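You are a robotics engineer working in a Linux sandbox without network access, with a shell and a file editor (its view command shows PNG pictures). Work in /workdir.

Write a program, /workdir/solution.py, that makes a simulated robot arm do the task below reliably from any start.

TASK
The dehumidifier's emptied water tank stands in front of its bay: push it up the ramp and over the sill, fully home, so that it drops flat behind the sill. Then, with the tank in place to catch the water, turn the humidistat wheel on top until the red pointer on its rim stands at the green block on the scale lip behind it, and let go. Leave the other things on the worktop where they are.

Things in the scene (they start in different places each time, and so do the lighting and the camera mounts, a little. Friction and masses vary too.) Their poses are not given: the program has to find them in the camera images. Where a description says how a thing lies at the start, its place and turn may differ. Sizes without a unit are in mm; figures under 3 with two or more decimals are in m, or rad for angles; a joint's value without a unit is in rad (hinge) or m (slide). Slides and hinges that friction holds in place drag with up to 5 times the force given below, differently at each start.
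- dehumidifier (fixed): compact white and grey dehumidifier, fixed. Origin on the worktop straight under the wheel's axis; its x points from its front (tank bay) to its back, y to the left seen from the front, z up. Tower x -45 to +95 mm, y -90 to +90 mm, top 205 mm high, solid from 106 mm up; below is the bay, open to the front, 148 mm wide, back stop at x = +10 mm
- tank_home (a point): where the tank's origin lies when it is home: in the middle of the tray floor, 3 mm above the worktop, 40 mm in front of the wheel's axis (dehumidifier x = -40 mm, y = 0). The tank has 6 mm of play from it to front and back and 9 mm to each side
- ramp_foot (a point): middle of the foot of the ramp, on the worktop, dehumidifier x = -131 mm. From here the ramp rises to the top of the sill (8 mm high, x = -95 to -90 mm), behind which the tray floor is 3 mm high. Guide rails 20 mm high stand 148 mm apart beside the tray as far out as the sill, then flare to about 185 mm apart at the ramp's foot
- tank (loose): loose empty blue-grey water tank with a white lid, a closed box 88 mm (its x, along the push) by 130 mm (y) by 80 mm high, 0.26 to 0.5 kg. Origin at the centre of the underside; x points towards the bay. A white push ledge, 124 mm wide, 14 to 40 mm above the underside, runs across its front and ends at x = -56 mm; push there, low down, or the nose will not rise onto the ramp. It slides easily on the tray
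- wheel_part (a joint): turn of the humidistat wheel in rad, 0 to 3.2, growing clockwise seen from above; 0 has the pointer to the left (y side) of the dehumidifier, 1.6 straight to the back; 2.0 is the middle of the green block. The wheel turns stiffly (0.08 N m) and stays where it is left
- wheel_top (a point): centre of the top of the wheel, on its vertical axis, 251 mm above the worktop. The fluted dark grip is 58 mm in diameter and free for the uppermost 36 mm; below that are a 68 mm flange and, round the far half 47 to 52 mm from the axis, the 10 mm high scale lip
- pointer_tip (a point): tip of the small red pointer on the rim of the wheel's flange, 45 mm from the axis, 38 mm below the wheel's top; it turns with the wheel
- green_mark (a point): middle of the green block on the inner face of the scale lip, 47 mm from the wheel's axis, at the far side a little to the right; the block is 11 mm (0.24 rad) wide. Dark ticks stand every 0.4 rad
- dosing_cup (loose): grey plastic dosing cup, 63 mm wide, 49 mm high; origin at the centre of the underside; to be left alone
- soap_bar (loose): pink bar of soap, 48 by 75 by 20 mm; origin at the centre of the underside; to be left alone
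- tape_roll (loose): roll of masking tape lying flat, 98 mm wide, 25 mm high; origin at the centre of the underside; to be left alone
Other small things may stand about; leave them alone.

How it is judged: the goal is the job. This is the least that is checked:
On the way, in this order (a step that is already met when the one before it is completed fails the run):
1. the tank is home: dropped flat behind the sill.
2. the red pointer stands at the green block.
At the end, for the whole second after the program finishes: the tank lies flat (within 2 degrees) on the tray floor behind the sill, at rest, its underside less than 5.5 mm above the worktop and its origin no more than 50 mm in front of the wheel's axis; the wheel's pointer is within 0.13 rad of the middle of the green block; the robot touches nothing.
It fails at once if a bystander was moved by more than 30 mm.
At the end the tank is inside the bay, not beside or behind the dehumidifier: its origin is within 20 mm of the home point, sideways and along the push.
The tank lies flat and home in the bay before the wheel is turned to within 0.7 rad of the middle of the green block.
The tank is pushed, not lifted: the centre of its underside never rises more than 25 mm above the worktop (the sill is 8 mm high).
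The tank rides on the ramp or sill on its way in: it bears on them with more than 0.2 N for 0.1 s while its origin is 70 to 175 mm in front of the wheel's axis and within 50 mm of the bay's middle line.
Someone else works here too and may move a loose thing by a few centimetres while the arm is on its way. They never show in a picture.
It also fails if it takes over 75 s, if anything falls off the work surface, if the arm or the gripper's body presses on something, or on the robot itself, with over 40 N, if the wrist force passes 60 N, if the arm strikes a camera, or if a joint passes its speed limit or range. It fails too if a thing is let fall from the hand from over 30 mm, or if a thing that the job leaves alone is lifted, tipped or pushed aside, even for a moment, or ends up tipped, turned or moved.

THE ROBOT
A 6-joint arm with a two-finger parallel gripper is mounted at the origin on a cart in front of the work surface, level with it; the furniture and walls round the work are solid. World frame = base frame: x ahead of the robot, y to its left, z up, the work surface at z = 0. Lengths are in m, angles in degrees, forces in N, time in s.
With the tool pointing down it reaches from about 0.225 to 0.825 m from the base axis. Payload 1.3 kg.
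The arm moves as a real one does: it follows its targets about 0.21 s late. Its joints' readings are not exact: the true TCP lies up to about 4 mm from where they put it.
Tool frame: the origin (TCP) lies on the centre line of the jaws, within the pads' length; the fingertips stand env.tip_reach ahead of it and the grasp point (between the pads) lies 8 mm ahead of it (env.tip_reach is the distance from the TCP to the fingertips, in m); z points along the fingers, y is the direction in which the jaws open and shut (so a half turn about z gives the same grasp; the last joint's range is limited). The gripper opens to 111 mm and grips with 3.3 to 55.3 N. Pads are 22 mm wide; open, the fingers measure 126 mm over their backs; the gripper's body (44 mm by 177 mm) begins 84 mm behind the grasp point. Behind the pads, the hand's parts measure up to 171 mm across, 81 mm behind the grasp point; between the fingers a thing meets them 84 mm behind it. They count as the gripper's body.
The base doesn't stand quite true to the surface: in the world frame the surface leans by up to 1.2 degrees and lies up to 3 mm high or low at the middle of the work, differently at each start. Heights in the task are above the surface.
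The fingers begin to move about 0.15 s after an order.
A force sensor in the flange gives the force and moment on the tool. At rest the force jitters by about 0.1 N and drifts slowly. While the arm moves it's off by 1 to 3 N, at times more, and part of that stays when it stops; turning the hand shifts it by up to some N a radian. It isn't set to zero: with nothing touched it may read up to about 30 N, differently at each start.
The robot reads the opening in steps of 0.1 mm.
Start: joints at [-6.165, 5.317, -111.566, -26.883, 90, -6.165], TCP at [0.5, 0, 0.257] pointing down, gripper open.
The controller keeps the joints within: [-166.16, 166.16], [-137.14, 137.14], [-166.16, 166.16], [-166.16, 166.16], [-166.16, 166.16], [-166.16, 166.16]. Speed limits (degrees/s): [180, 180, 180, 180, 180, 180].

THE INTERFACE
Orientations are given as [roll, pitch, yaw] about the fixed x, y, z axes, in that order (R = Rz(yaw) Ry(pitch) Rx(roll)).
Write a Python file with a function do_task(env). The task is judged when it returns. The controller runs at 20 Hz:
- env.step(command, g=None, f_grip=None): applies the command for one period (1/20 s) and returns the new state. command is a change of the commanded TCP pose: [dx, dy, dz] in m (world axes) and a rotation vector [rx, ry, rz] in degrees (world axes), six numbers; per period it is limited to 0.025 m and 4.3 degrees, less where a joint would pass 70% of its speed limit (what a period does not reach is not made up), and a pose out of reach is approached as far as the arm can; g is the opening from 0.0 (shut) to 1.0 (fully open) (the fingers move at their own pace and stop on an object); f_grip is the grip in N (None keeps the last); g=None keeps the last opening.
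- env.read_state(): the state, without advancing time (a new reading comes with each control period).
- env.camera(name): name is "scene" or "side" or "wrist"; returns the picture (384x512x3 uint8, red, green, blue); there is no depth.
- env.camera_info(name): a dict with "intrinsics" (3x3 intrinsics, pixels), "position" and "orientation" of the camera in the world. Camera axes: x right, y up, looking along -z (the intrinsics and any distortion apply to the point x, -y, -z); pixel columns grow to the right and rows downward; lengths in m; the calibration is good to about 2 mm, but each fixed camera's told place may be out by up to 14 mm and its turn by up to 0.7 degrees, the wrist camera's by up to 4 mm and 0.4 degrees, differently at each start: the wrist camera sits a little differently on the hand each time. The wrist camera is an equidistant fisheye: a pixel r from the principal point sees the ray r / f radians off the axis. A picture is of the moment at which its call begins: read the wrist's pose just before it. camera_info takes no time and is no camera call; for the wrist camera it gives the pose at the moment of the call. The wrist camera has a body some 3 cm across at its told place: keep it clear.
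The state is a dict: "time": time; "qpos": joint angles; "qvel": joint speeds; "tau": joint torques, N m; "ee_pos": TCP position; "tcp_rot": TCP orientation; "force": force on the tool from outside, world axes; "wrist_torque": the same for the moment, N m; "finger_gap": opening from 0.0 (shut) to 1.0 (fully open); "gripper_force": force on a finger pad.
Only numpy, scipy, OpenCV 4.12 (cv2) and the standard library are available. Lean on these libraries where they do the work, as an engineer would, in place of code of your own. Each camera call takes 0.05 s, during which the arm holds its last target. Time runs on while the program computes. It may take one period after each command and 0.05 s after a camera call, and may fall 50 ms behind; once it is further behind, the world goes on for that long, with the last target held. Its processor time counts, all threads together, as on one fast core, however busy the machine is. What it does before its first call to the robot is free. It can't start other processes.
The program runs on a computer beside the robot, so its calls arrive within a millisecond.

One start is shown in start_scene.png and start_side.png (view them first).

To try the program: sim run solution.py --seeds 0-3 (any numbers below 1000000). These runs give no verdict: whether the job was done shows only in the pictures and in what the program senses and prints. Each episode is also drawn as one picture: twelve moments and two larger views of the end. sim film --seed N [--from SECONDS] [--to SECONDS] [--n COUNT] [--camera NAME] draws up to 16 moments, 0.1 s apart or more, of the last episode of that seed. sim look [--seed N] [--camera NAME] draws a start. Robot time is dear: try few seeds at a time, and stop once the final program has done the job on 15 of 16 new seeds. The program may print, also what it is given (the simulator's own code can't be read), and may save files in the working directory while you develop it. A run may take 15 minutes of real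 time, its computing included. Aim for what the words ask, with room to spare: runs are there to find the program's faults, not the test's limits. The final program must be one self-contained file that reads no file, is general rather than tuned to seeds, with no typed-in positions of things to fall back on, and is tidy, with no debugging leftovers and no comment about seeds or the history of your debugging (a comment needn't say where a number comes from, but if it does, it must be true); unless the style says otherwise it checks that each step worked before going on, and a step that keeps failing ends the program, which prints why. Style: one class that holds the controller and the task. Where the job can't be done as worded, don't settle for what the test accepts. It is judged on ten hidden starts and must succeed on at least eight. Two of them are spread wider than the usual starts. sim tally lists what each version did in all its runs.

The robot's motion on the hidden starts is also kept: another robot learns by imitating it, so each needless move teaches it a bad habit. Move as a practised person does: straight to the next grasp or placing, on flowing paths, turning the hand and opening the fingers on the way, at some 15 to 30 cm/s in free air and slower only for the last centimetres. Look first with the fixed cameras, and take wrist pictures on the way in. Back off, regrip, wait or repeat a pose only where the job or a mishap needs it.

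View /workdir/start_scene.png

View /workdir/start_side.png

```bash
cd /workdir; ls -la; sim --help; sim run --help; sim look --help; sim film --help; nproc; python3 -c "import numpy,scipy,cv2;print(numpy.__version__,scipy.__version__,cv2.__version__)"
```

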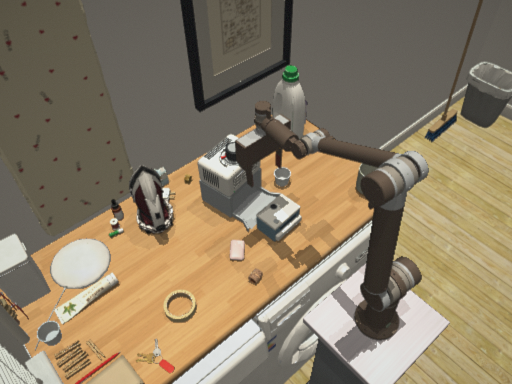

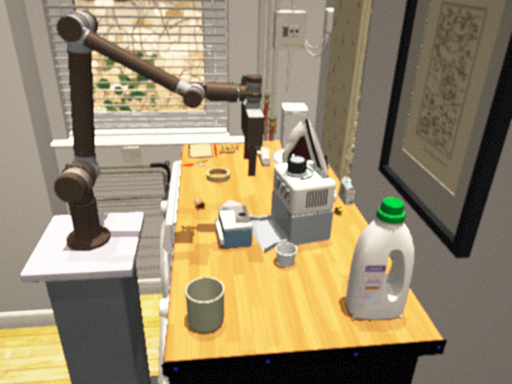

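```text
total 648
drwxr-xr-x  3 agent agent   4096 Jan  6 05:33 .
drwxr-xr-x 23 root  root    4096 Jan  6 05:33 ..
drwxr-xr-x  2 agent agent   4096 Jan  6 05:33 pics
-rw-r--r--  1 agent agent 303841 Jan  1  1970 start_scene.png
-rw-r--r--  1 agent agent 342391 Jan  1  1970 start_side.png
usage: sim [-h] {run,look,film,tally} ...

positional arguments:
  {run,look,film,tally}

options:
  -h, --help            show this help message and exit
usage: sim run [-h] [--seeds SEEDS] [--film] program

positional arguments:
  program

options:
  -h, --help     show this help message and exit
  --seeds SEEDS
  --film
usage: sim look [-h] [--seed SEED] [--camera CAMERA]

options:
  -h, --help       show this help message and exit
  --seed SEED
  --camera CAMERA
usage: sim film [-h] [--seed SEED] [--from START] [--to STOP] [--n N]
                [--camera CAMERA]

options:
  -h, --help       show this help message and exit
  --seed SEED
  --from START
  --to STOP
  --n N
  --camera CAMERA
4
2.3.5 1.16.1 4.12.0
```

```bash
cd /workdir; for s in 0 1 2 3; do for c in scene side wrist; do sim look --seed $s --camera $c; done; done; ls pics; sim tally
```

```text
picture: /workdir/pics/look_1.png
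picture: /workdir/pics/look_2.png
picture: /workdir/pics/look_3.png
picture: /workdir/pics/look_4.png
picture: /workdir/pics/look_5.png
picture: /workdir/pics/look_6.png
picture: /workdir/pics/look_7.png
picture: /workdir/pics/look_8.png
picture: /workdir/pics/look_9.png
picture: /workdir/pics/look_10.png
picture: /workdir/pics/look_11.png
picture: /workdir/pics/look_12.png
look_1.png
look_10.png
look_11.png
look_12.png
look_2.png
look_3.png
look_4.png
look_5.png
look_6.png
look_7.png
look_8.png
look_9.png
no runs yet
```

```bash
cd /workdir; python3 -c "
import cv2,numpy as np
im=[cv2.imread(f'pics/look_{i}.png') for i in range(1,13)]
print(im[0].shape)
cv2.imwrite('m.png',np.vstack([np.hstack(im[3*i:3*i+3]) for i in range(4)]))"
```

View /workdir/m.png

```text
(384, 512, 3)
```

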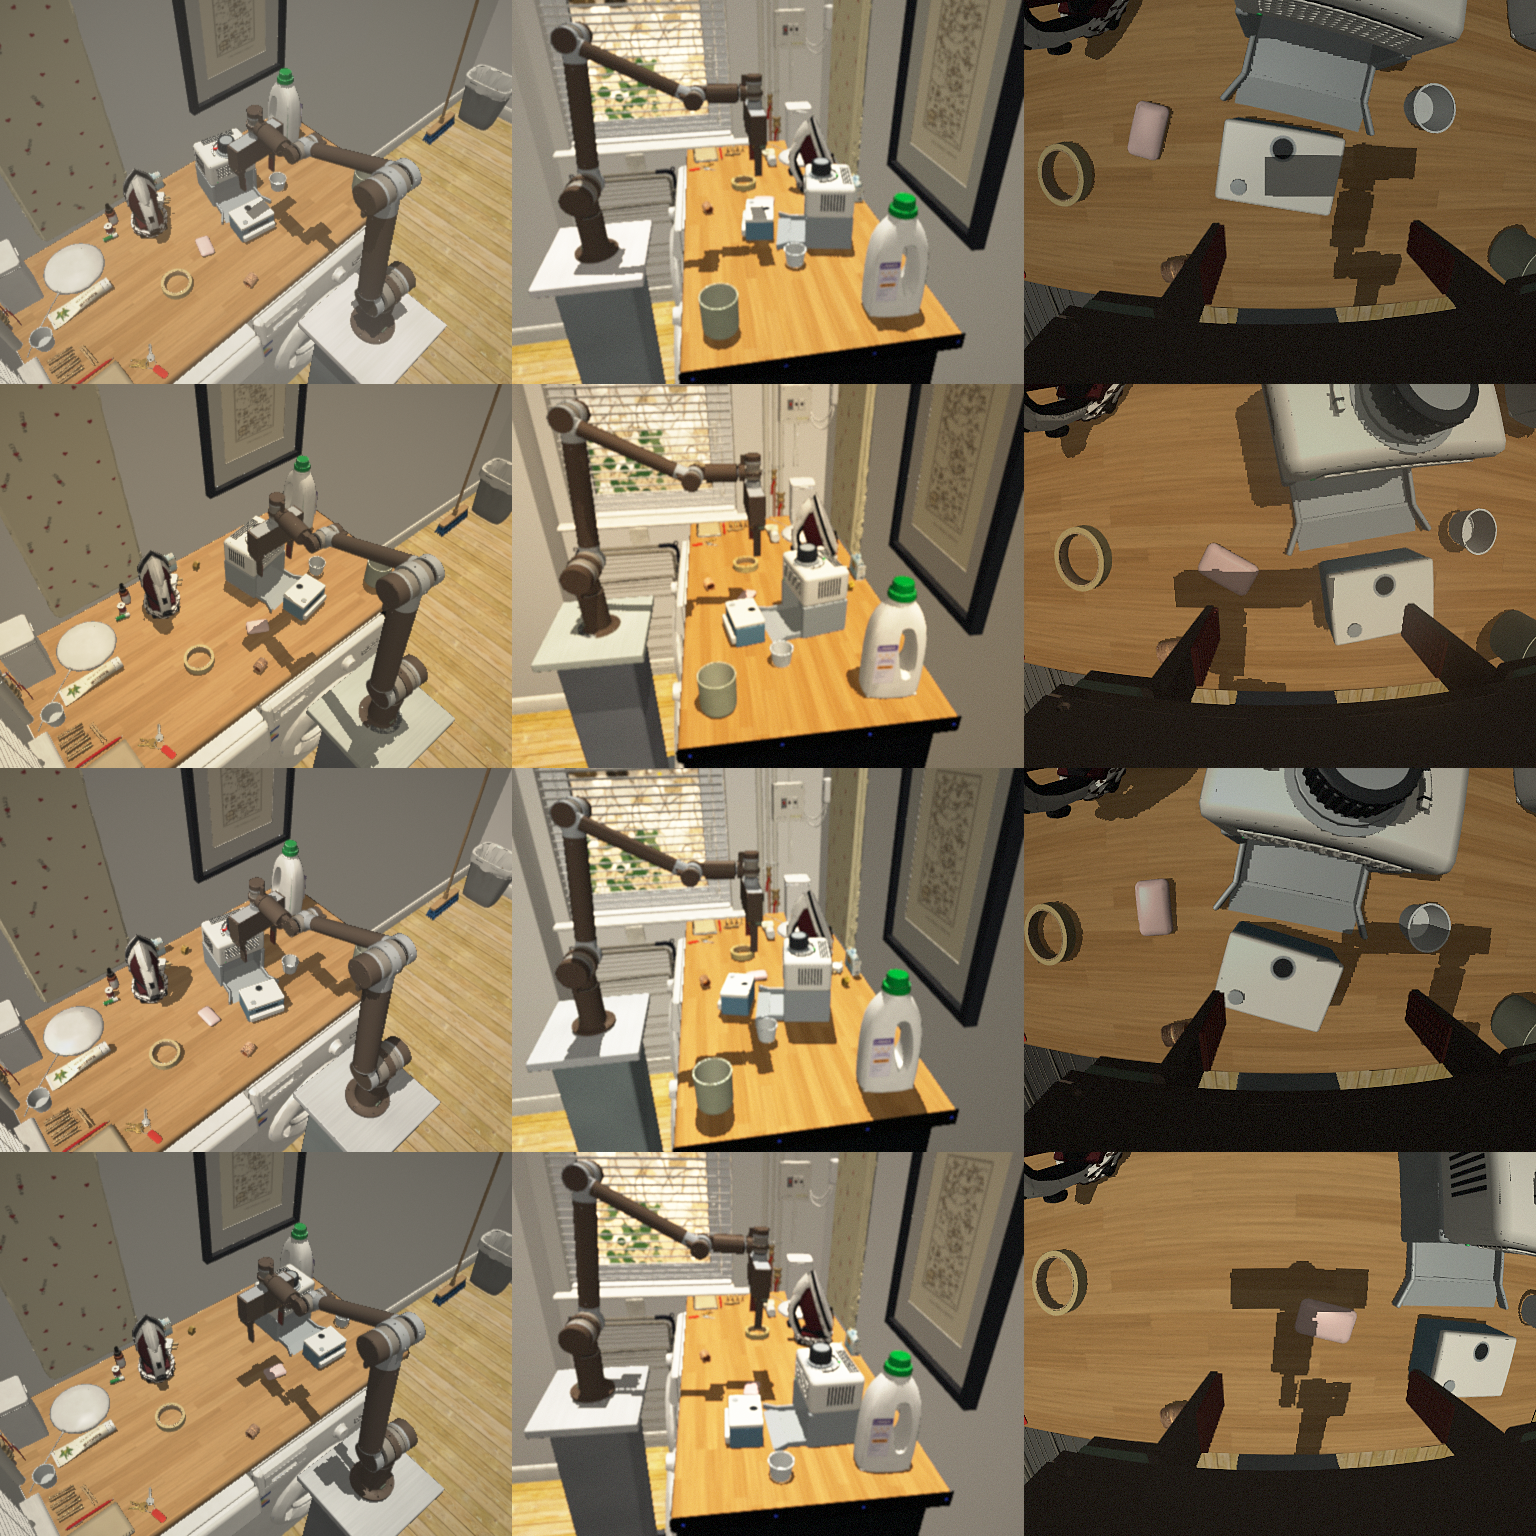

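```bash
cd /workdir; mkdir -p data dev; cat > dev/probe0.py <<'E'
import numpy as np, pickle, time, os
def do_task(env):
    s=env.read_state()
    d={'state':s,'tip':env.tip_reach}
    for c in ('scene','side','wrist'):
        d[c]=(env.camera_info(c),env.camera(c))
    n=len([f for f in os.listdir('/workdir/data') if f.startswith('s_')])
    name='/workdir/data/s_%d.pkl'%int(time.time()*1000)
    pickle.dump(d,open(name,'wb'))
    print(name, s, env.tip_reach,[ (c,d[c][0]) for c in ('scene','side','wrist')], [a for a in dir(env) if not a.startswith('_')])
E
time sim run dev/probe0.py --seeds 0-1; ls data pics
```

```text
seed 0: ran (1.45 s)
  peaks (forces smoothed over 0.04 s; joint_speed as a share of its limit): {'wrist_N': 0.06, 'joint_speed': 0.0}
  printed:
    /workdir/data/s_1799213678659.pkl {'time': 0.0, 'qpos': array([  -5.92015448,    5.31737207, -111.59004155,  -26.33079013,
             90.33275796,   -6.16737951]), 'qvel': array([-0.06754902, -0.05119388,  0.01277746, -0.09169856, -0.55583278,
           -0.00606959]), 'tau': array([-1.08344752e-01, -1.63919663e+01,  1.20350316e+01, -1.63443699e+00,
           -8.21993837e-03,  5.25195185e-03]), 'ee_pos': array([0.49799381, 0.00354432, 0.25579072]), 'tcp_rot': array([-179.60721866,    0.53753708,    0.24739309]), 'force': array([  8.95642089,  17.41112509, -29.17619296]), 'wrist_torque': array([ 0.31774634, -0.24827841, -0.04955418]), 'gripper_force': 0.0, 'finger_gap': 0.999865010799136} 0.019 [('scene', {'intrinsics': array([[462.7343973 ,   0.        , 255.40864864],
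           [  0.        , 462.7343973 , 188.32347057],
           [  0.        ,   0.        ,   1.        ]]), 'position': array([-0.25291094,  0.62634976,  1.30148126]), 'orientation': array([  40.87728226,    1.60421943, -131.74994859])}), ('side', {'intrinsics': array([[430.98900697,   0.        , 255.59569014],
           [  0.        , 430.98900697, 187.97721588],
           [  0.        ,   0.        ,   1.        ]]), 'position': array([ 0.36480383, -1.16340025,  0.74401262]), 'orientation': array([63.69136827,  1.67122959, -8.76553433])}), ('wrist', {'intrinsics': array([[305.60433118,   0.        , 253.19689429],
           [  0.        , 305.60433118, 189.17752105],
           [  0.        ,   0.        ,   1.        ]]), 'position': array([0.56882812, 0.02682343, 0.40074958]), 'orientation': array([-15.03516695,   0.42095098, -89.76688176])})] ['IKError', 'camera', 'camera_info', 'read_state', 'step', 'tip_reach']
seed 1: ran (1.45 s)
  peaks (forces smoothed over 0.04 s; joint_speed as a share of its limit): {'wrist_N': 0.04, 'joint_speed': 0.0}
  printed:
    /workdir/data/s_1799213678683.pkl {'time': 0.0, 'qpos': array([  -6.18577003,    5.3190016 , -111.96130027,  -26.32898437,
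             90.05690517,   -6.16613611]), 'qvel': array([-0.06439689, -0.0063229 , -0.10466687, -0.05363448,  0.09167749,
            0.11796971]), 'tau': array([ 7.48772894e-03, -1.61732139e+01,  8.02808326e+00, -1.59156315e+00,
            1.29384666e-02,  1.22276972e-02]), 'ee_pos': array([0.49557067, 0.00050746, 0.25281533]), 'tcp_rot': array([-1.79841232e+02,  9.39701002e-01, -1.88043551e-02]), 'force': array([  2.64719899, -16.45815793,  -7.51968844]), 'wrist_torque': array([-0.04531452,  0.11175153, -0.24554018]), 'gripper_force': 0.0, 'finger_gap': 0.999865010799136} 0.019 [('scene', {'intrinsics': array([[462.7343973 ,   0.        , 255.40864864],
           [  0.        , 462.7343973 , 188.32347057],
           [  0.        ,   0.        ,   1.        ]]), 'position': array([-0.21232667,  0.66293333,  1.2983217 ]), 'orientation': array([  41.17017209,   -0.20448983, -128.92247501])}), ('side', {'intrinsics': array([[430.98900697,   0.        , 255.59569014],
           [  0.        , 430.98900697, 187.97721588],
           [  0.        ,   0.        ,   1.        ]]), 'position': array([ 0.39528281, -1.15003003,  0.78203482]), 'orientation': array([60.74569525,  1.67338503, -7.97856569])}), ('wrist', {'intrinsics': array([[305.60433118,   0.        , 253.19689429],
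           [  0.        , 305.60433118, 189.17752105],
           [  0.        ,   0.        ,   1.        ]]), 'position': array([0.56748636, 0.02403074, 0.39710546]), 'orientation': array([-15.44581749,   0.18497826, -90.03283901])})] ['IKError', 'camera', 'camera_info', 'read_state', 'step', 'tip_reach']
2 run
data:
s_1799213678659.pkl
s_1799213678683.pkl

pics:
look_1.png
look_10.png
look_11.png
look_12.png
look_2.png
look_3.png
look_4.png
look_5.png
look_6.png
look_7.png
look_8.png
look_9.png

real	0m2.183s
user	0m0.022s
sys	0m0.000s
```

```bash
cd /workdir; sed -i 's/^    print(name.*/    print(name)/' dev/probe0.py; sim run dev/probe0.py --seeds 2-23 | grep pkl >/dev/null; i=0; for f in $(ls data/s_*.pkl); do mv $f data/start$i.pkl; i=$((i+1)); done; python3 -c "
import cv2,numpy as np,pickle
D=[pickle.load(open(f'data/start{i}.pkl','rb')) for i in range(24)]
for c in ('wrist','side','scene'):
  im=[d[c][1][...,::-1] for d in D]
  if c=='side': im=[cv2.resize(i[90:330,150:470],(512,384)) for i in im]
  if c=='scene': im=[cv2.resize(i[90:285,130:390],(512,384)) for i in im]
  cv2.imwrite(f'm_{c}.png',cv2.resize(np.vstack([np.hstack(im[4*i:4*i+4]) for i in range(6)]),None,fx=.85,fy=.85,interpolation=cv2.INTER_AREA))
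"
```

View /workdir/m_wrist.png

View /workdir/m_side.png

View /workdir/m_scene.png

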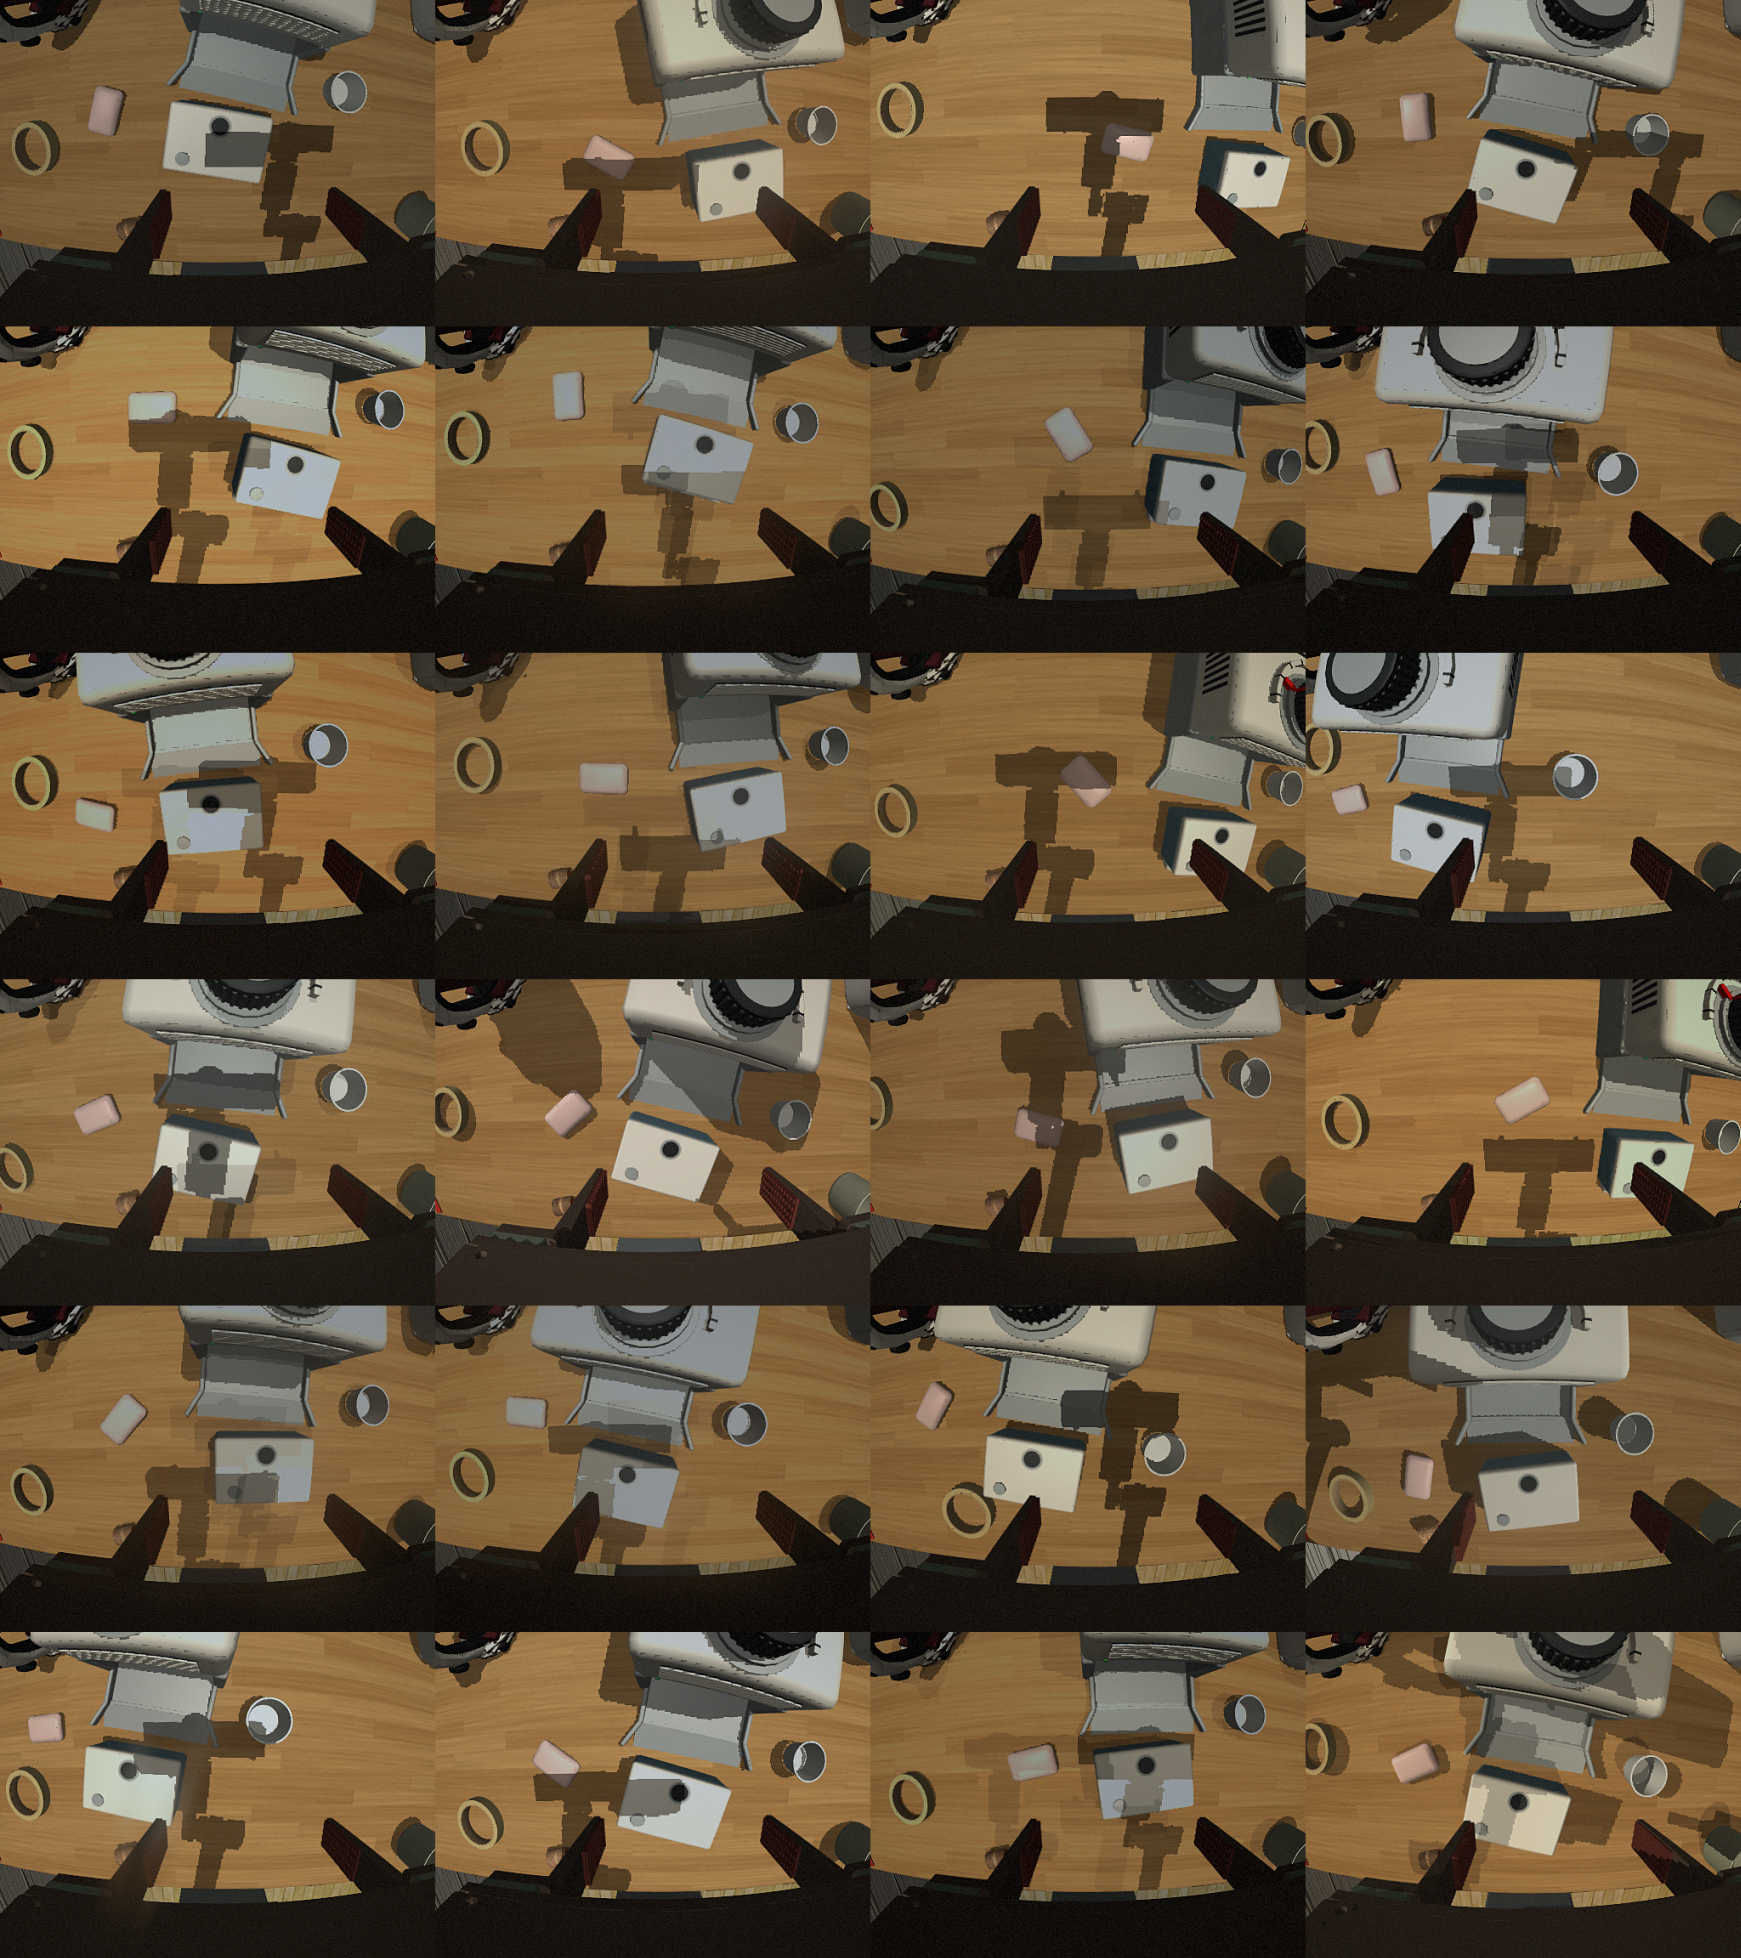

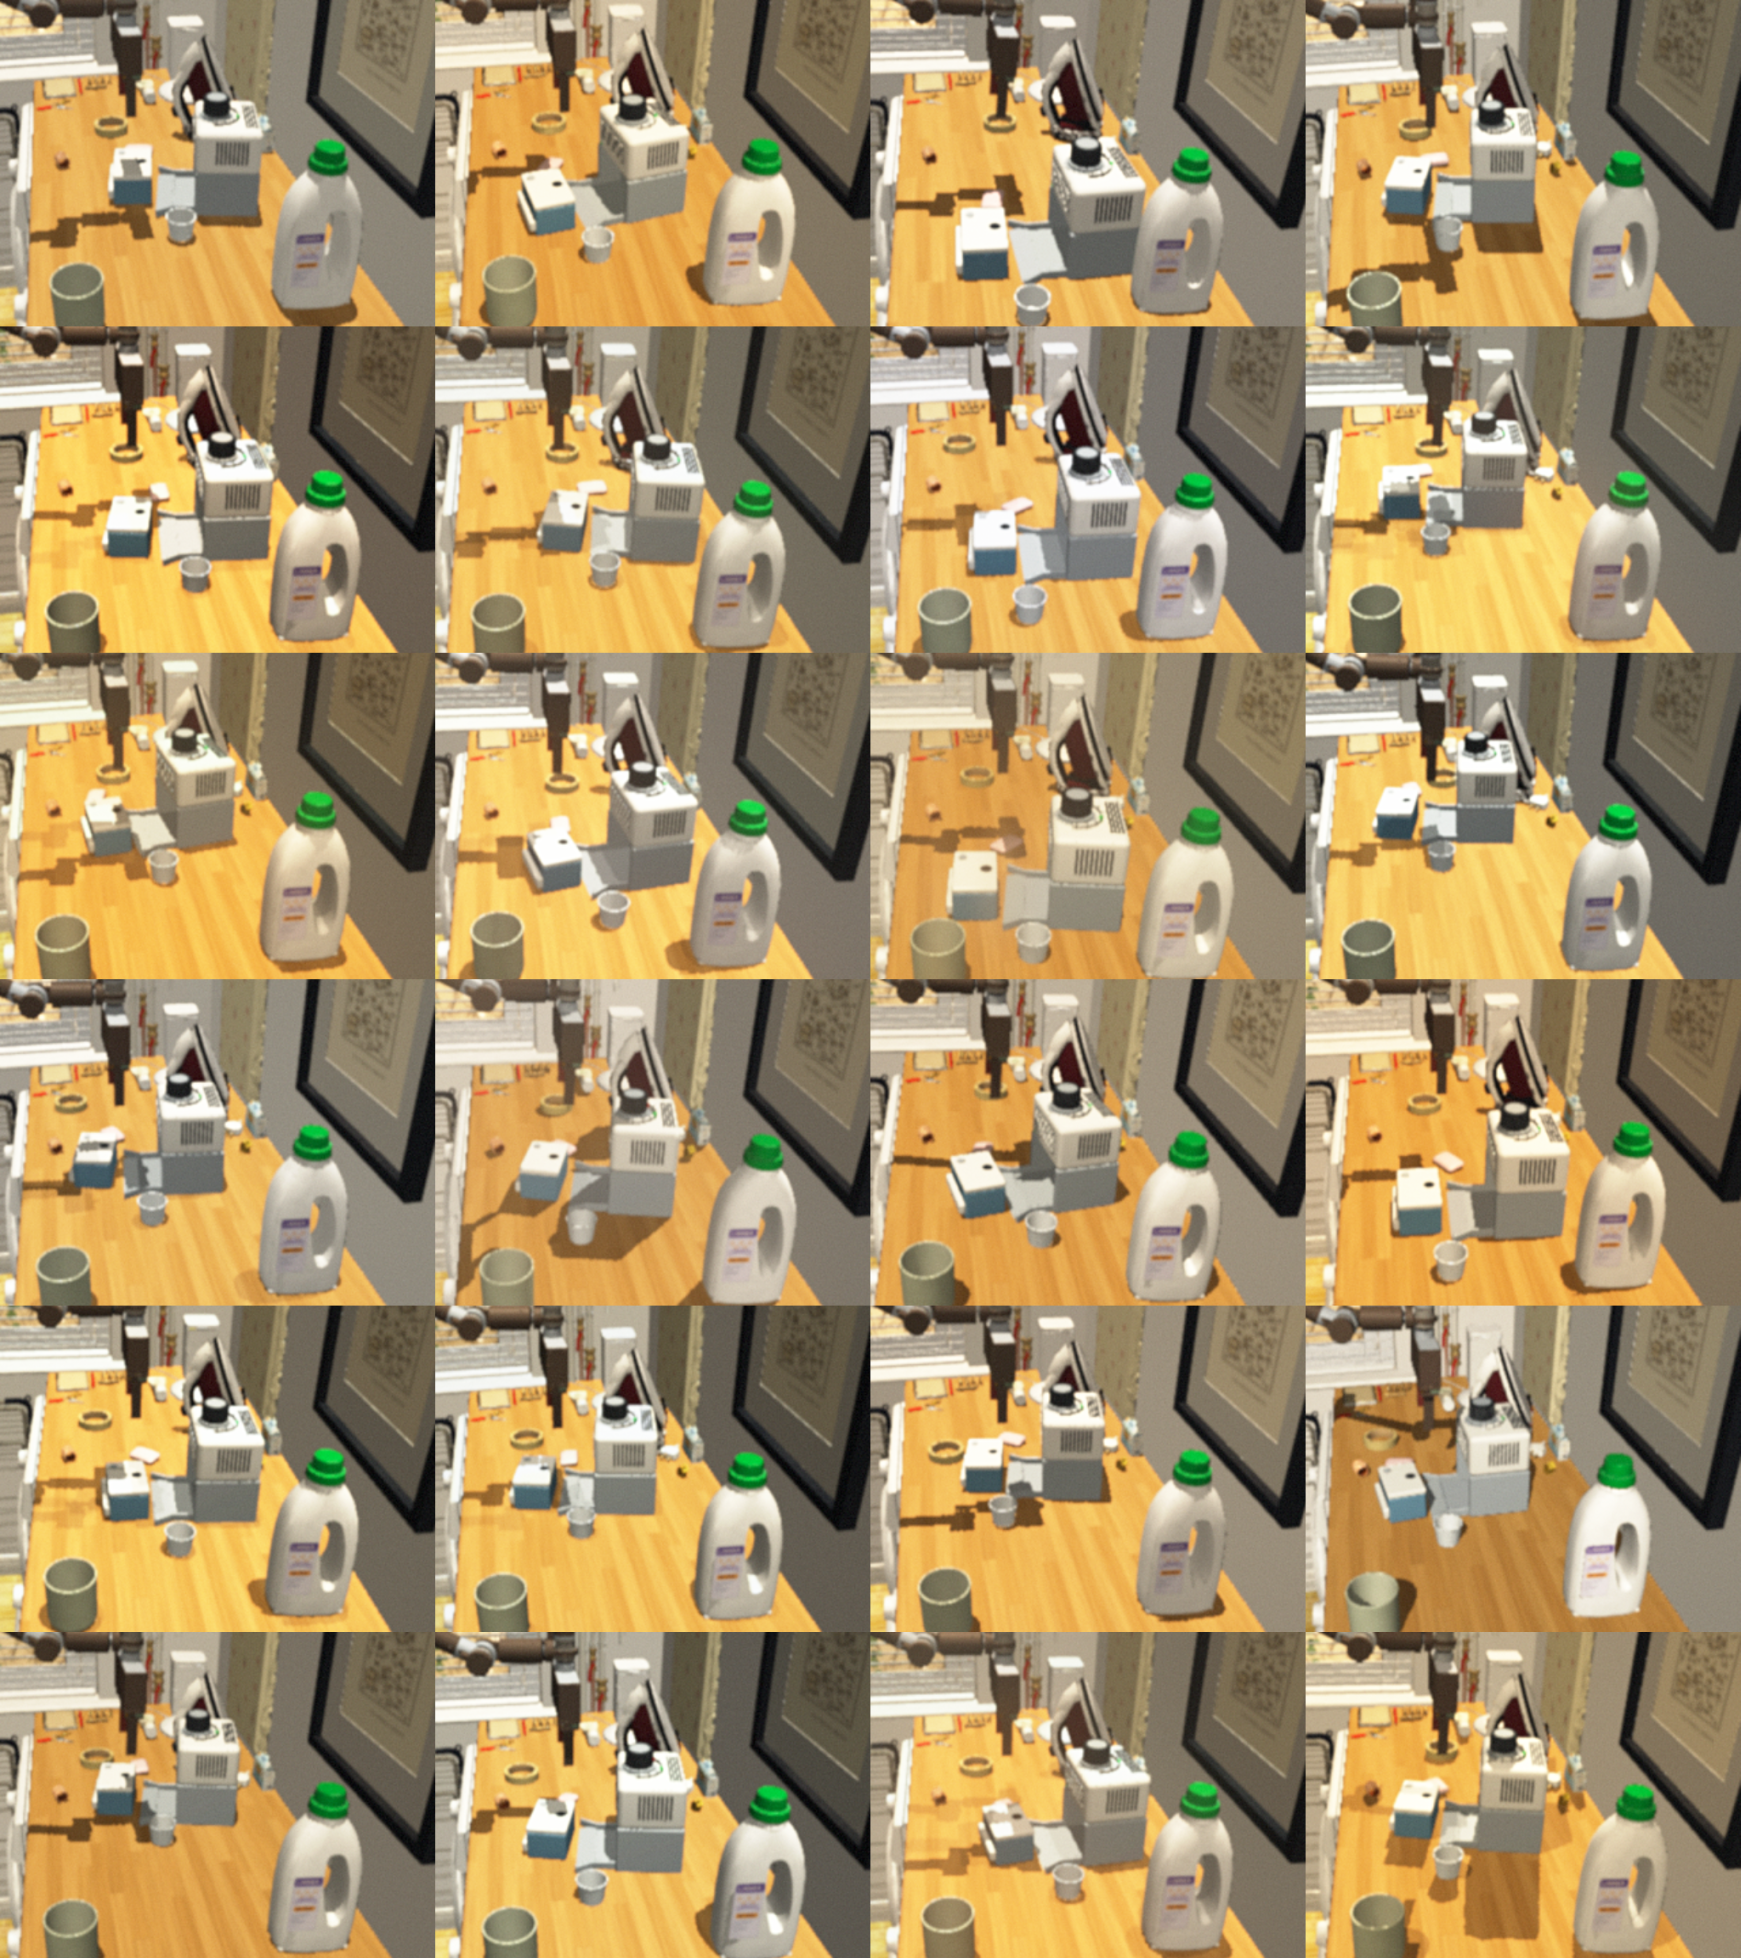

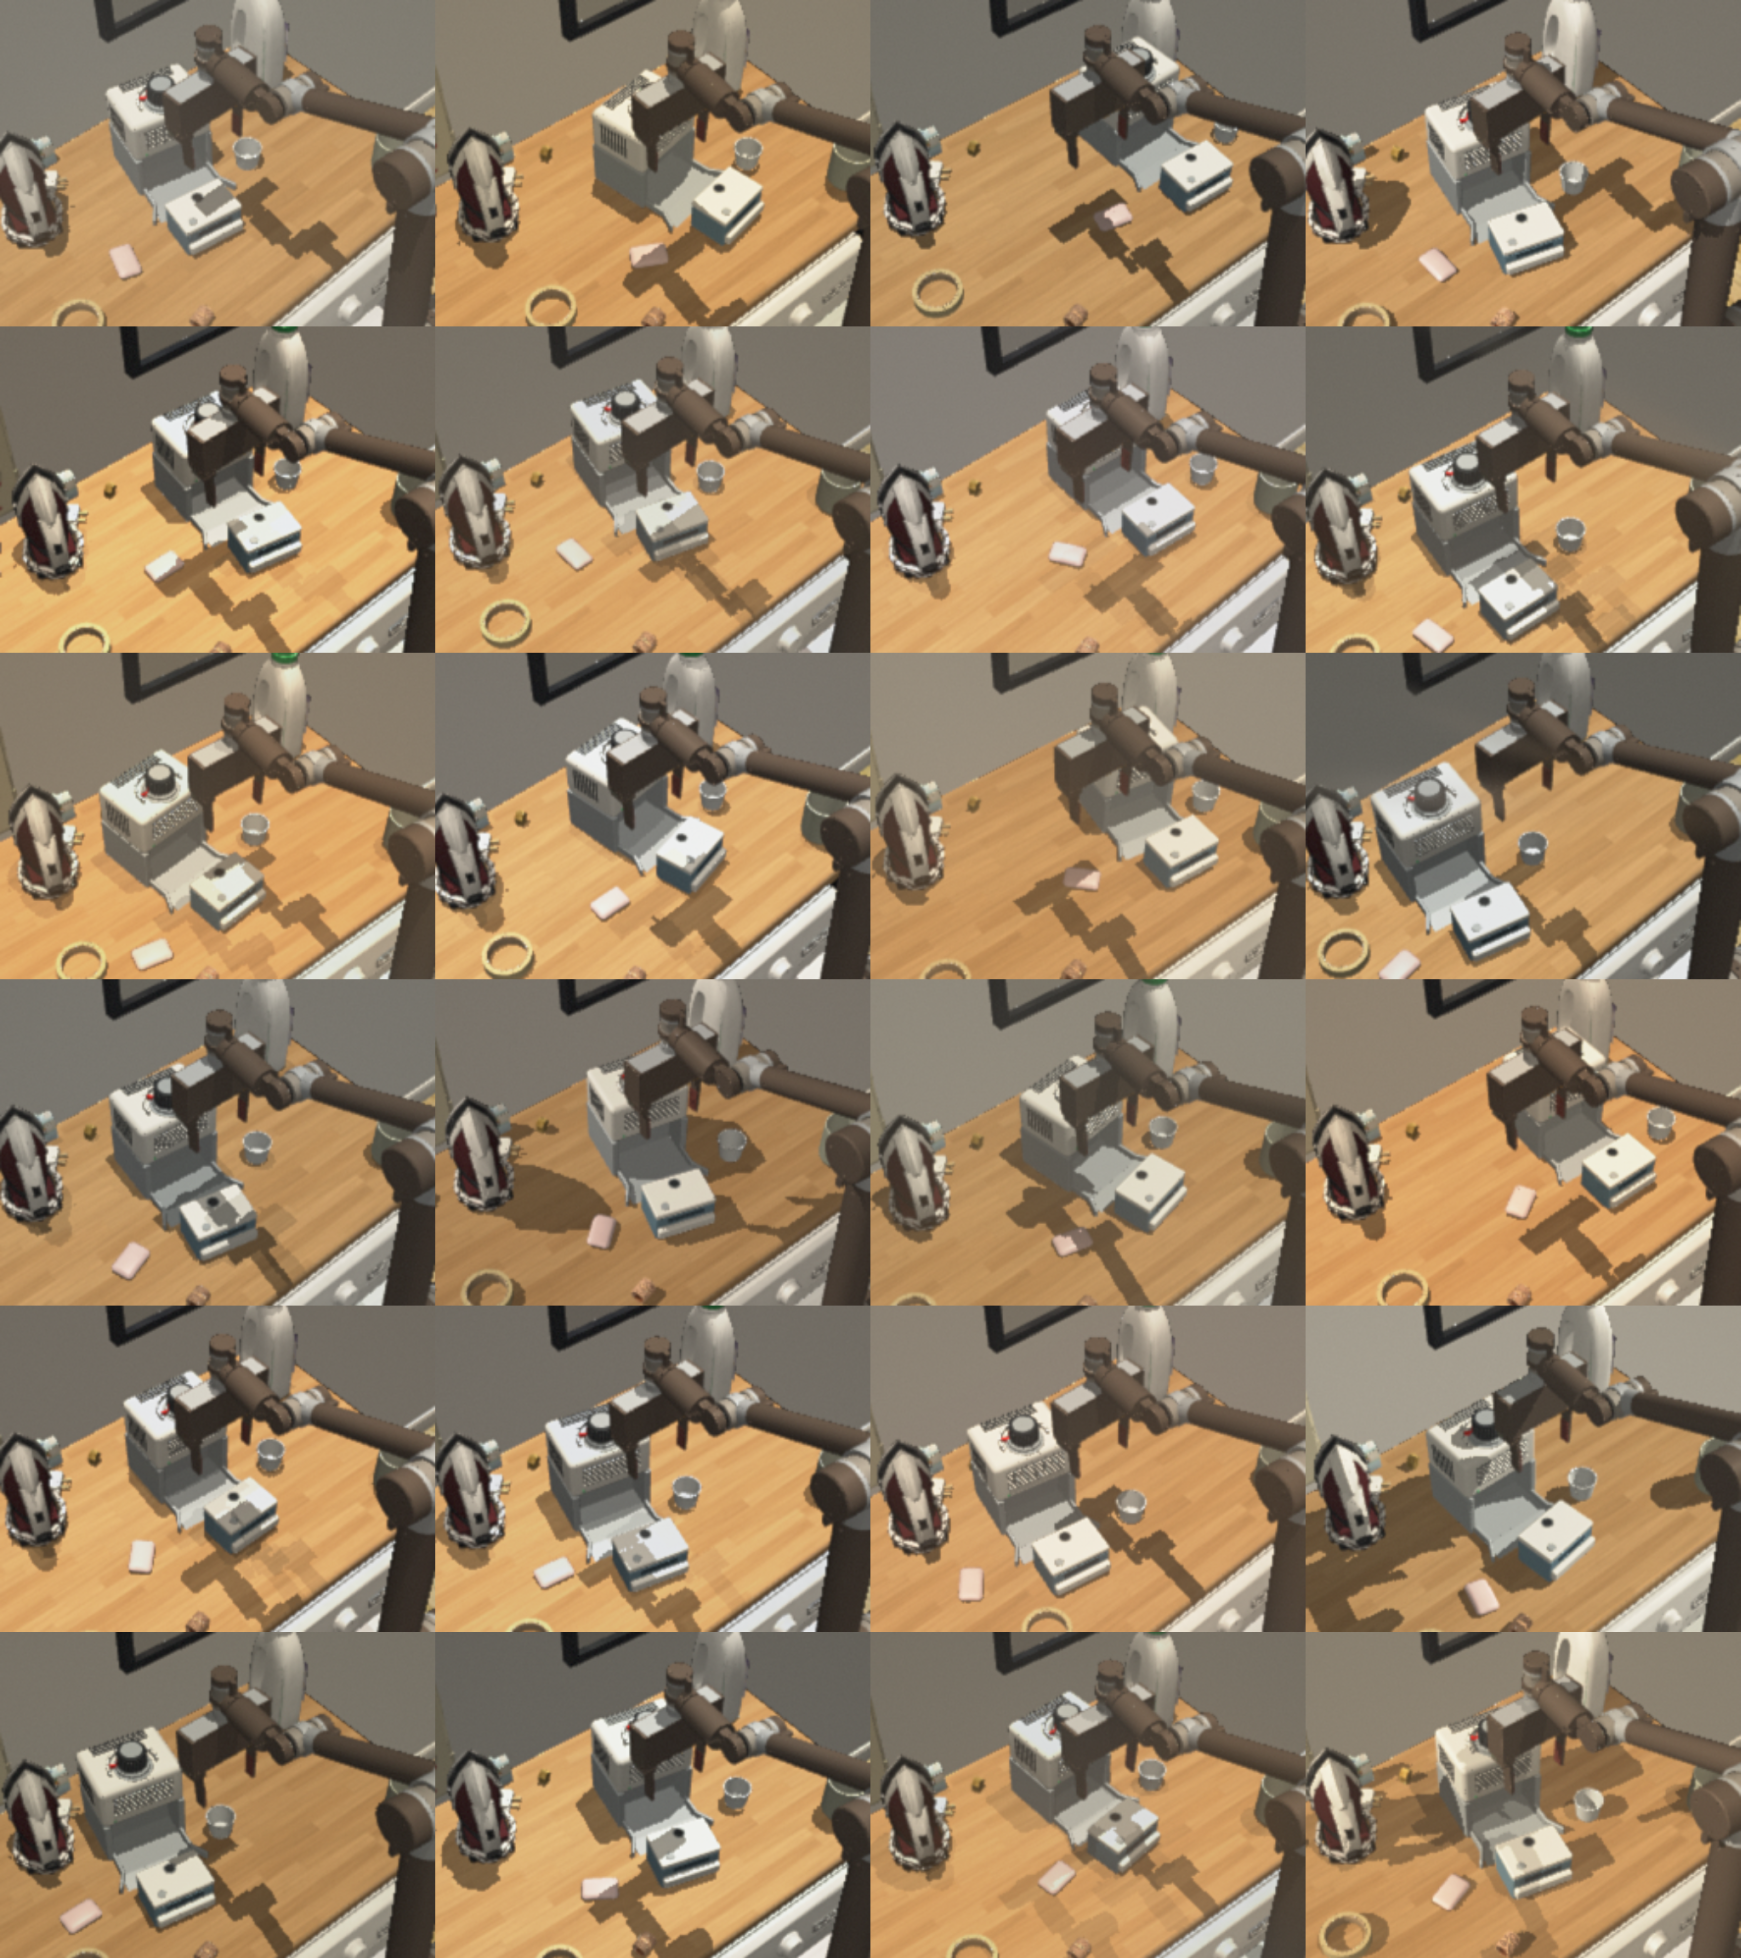

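```bash
cd /workdir; python3 -c "
import cv2,numpy as np,pickle
D=[pickle.load(open(f'data/start{i}.pkl','rb')) for i in range(24)]
g=lambda im:(255*(im/255.)**0.7).astype(np.uint8)
a=cv2.resize(g(D[3]['wrist'][1][0:280,150:470,::-1]),None,fx=3,fy=3,interpolation=cv2.INTER_CUBIC)
b=cv2.resize(g(D[22]['wrist'][1][0:280,180:500,::-1]),None,fx=3,fy=3,interpolation=cv2.INTER_CUBIC)
c=cv2.resize(D[11]['scene'][1][140:280,150:310,::-1],None,fx=6,fy=6,interpolation=cv2.INTER_CUBIC)
d=cv2.resize(D[15]['side'][1][150:290,200:360,::-1],None,fx=6,fy=6,interpolation=cv2.INTER_CUBIC)
cv2.imwrite('m.png',np.vstack([np.hstack([a,b]),np.hstack([c,d])]))
"
```

View /workdir/m.png

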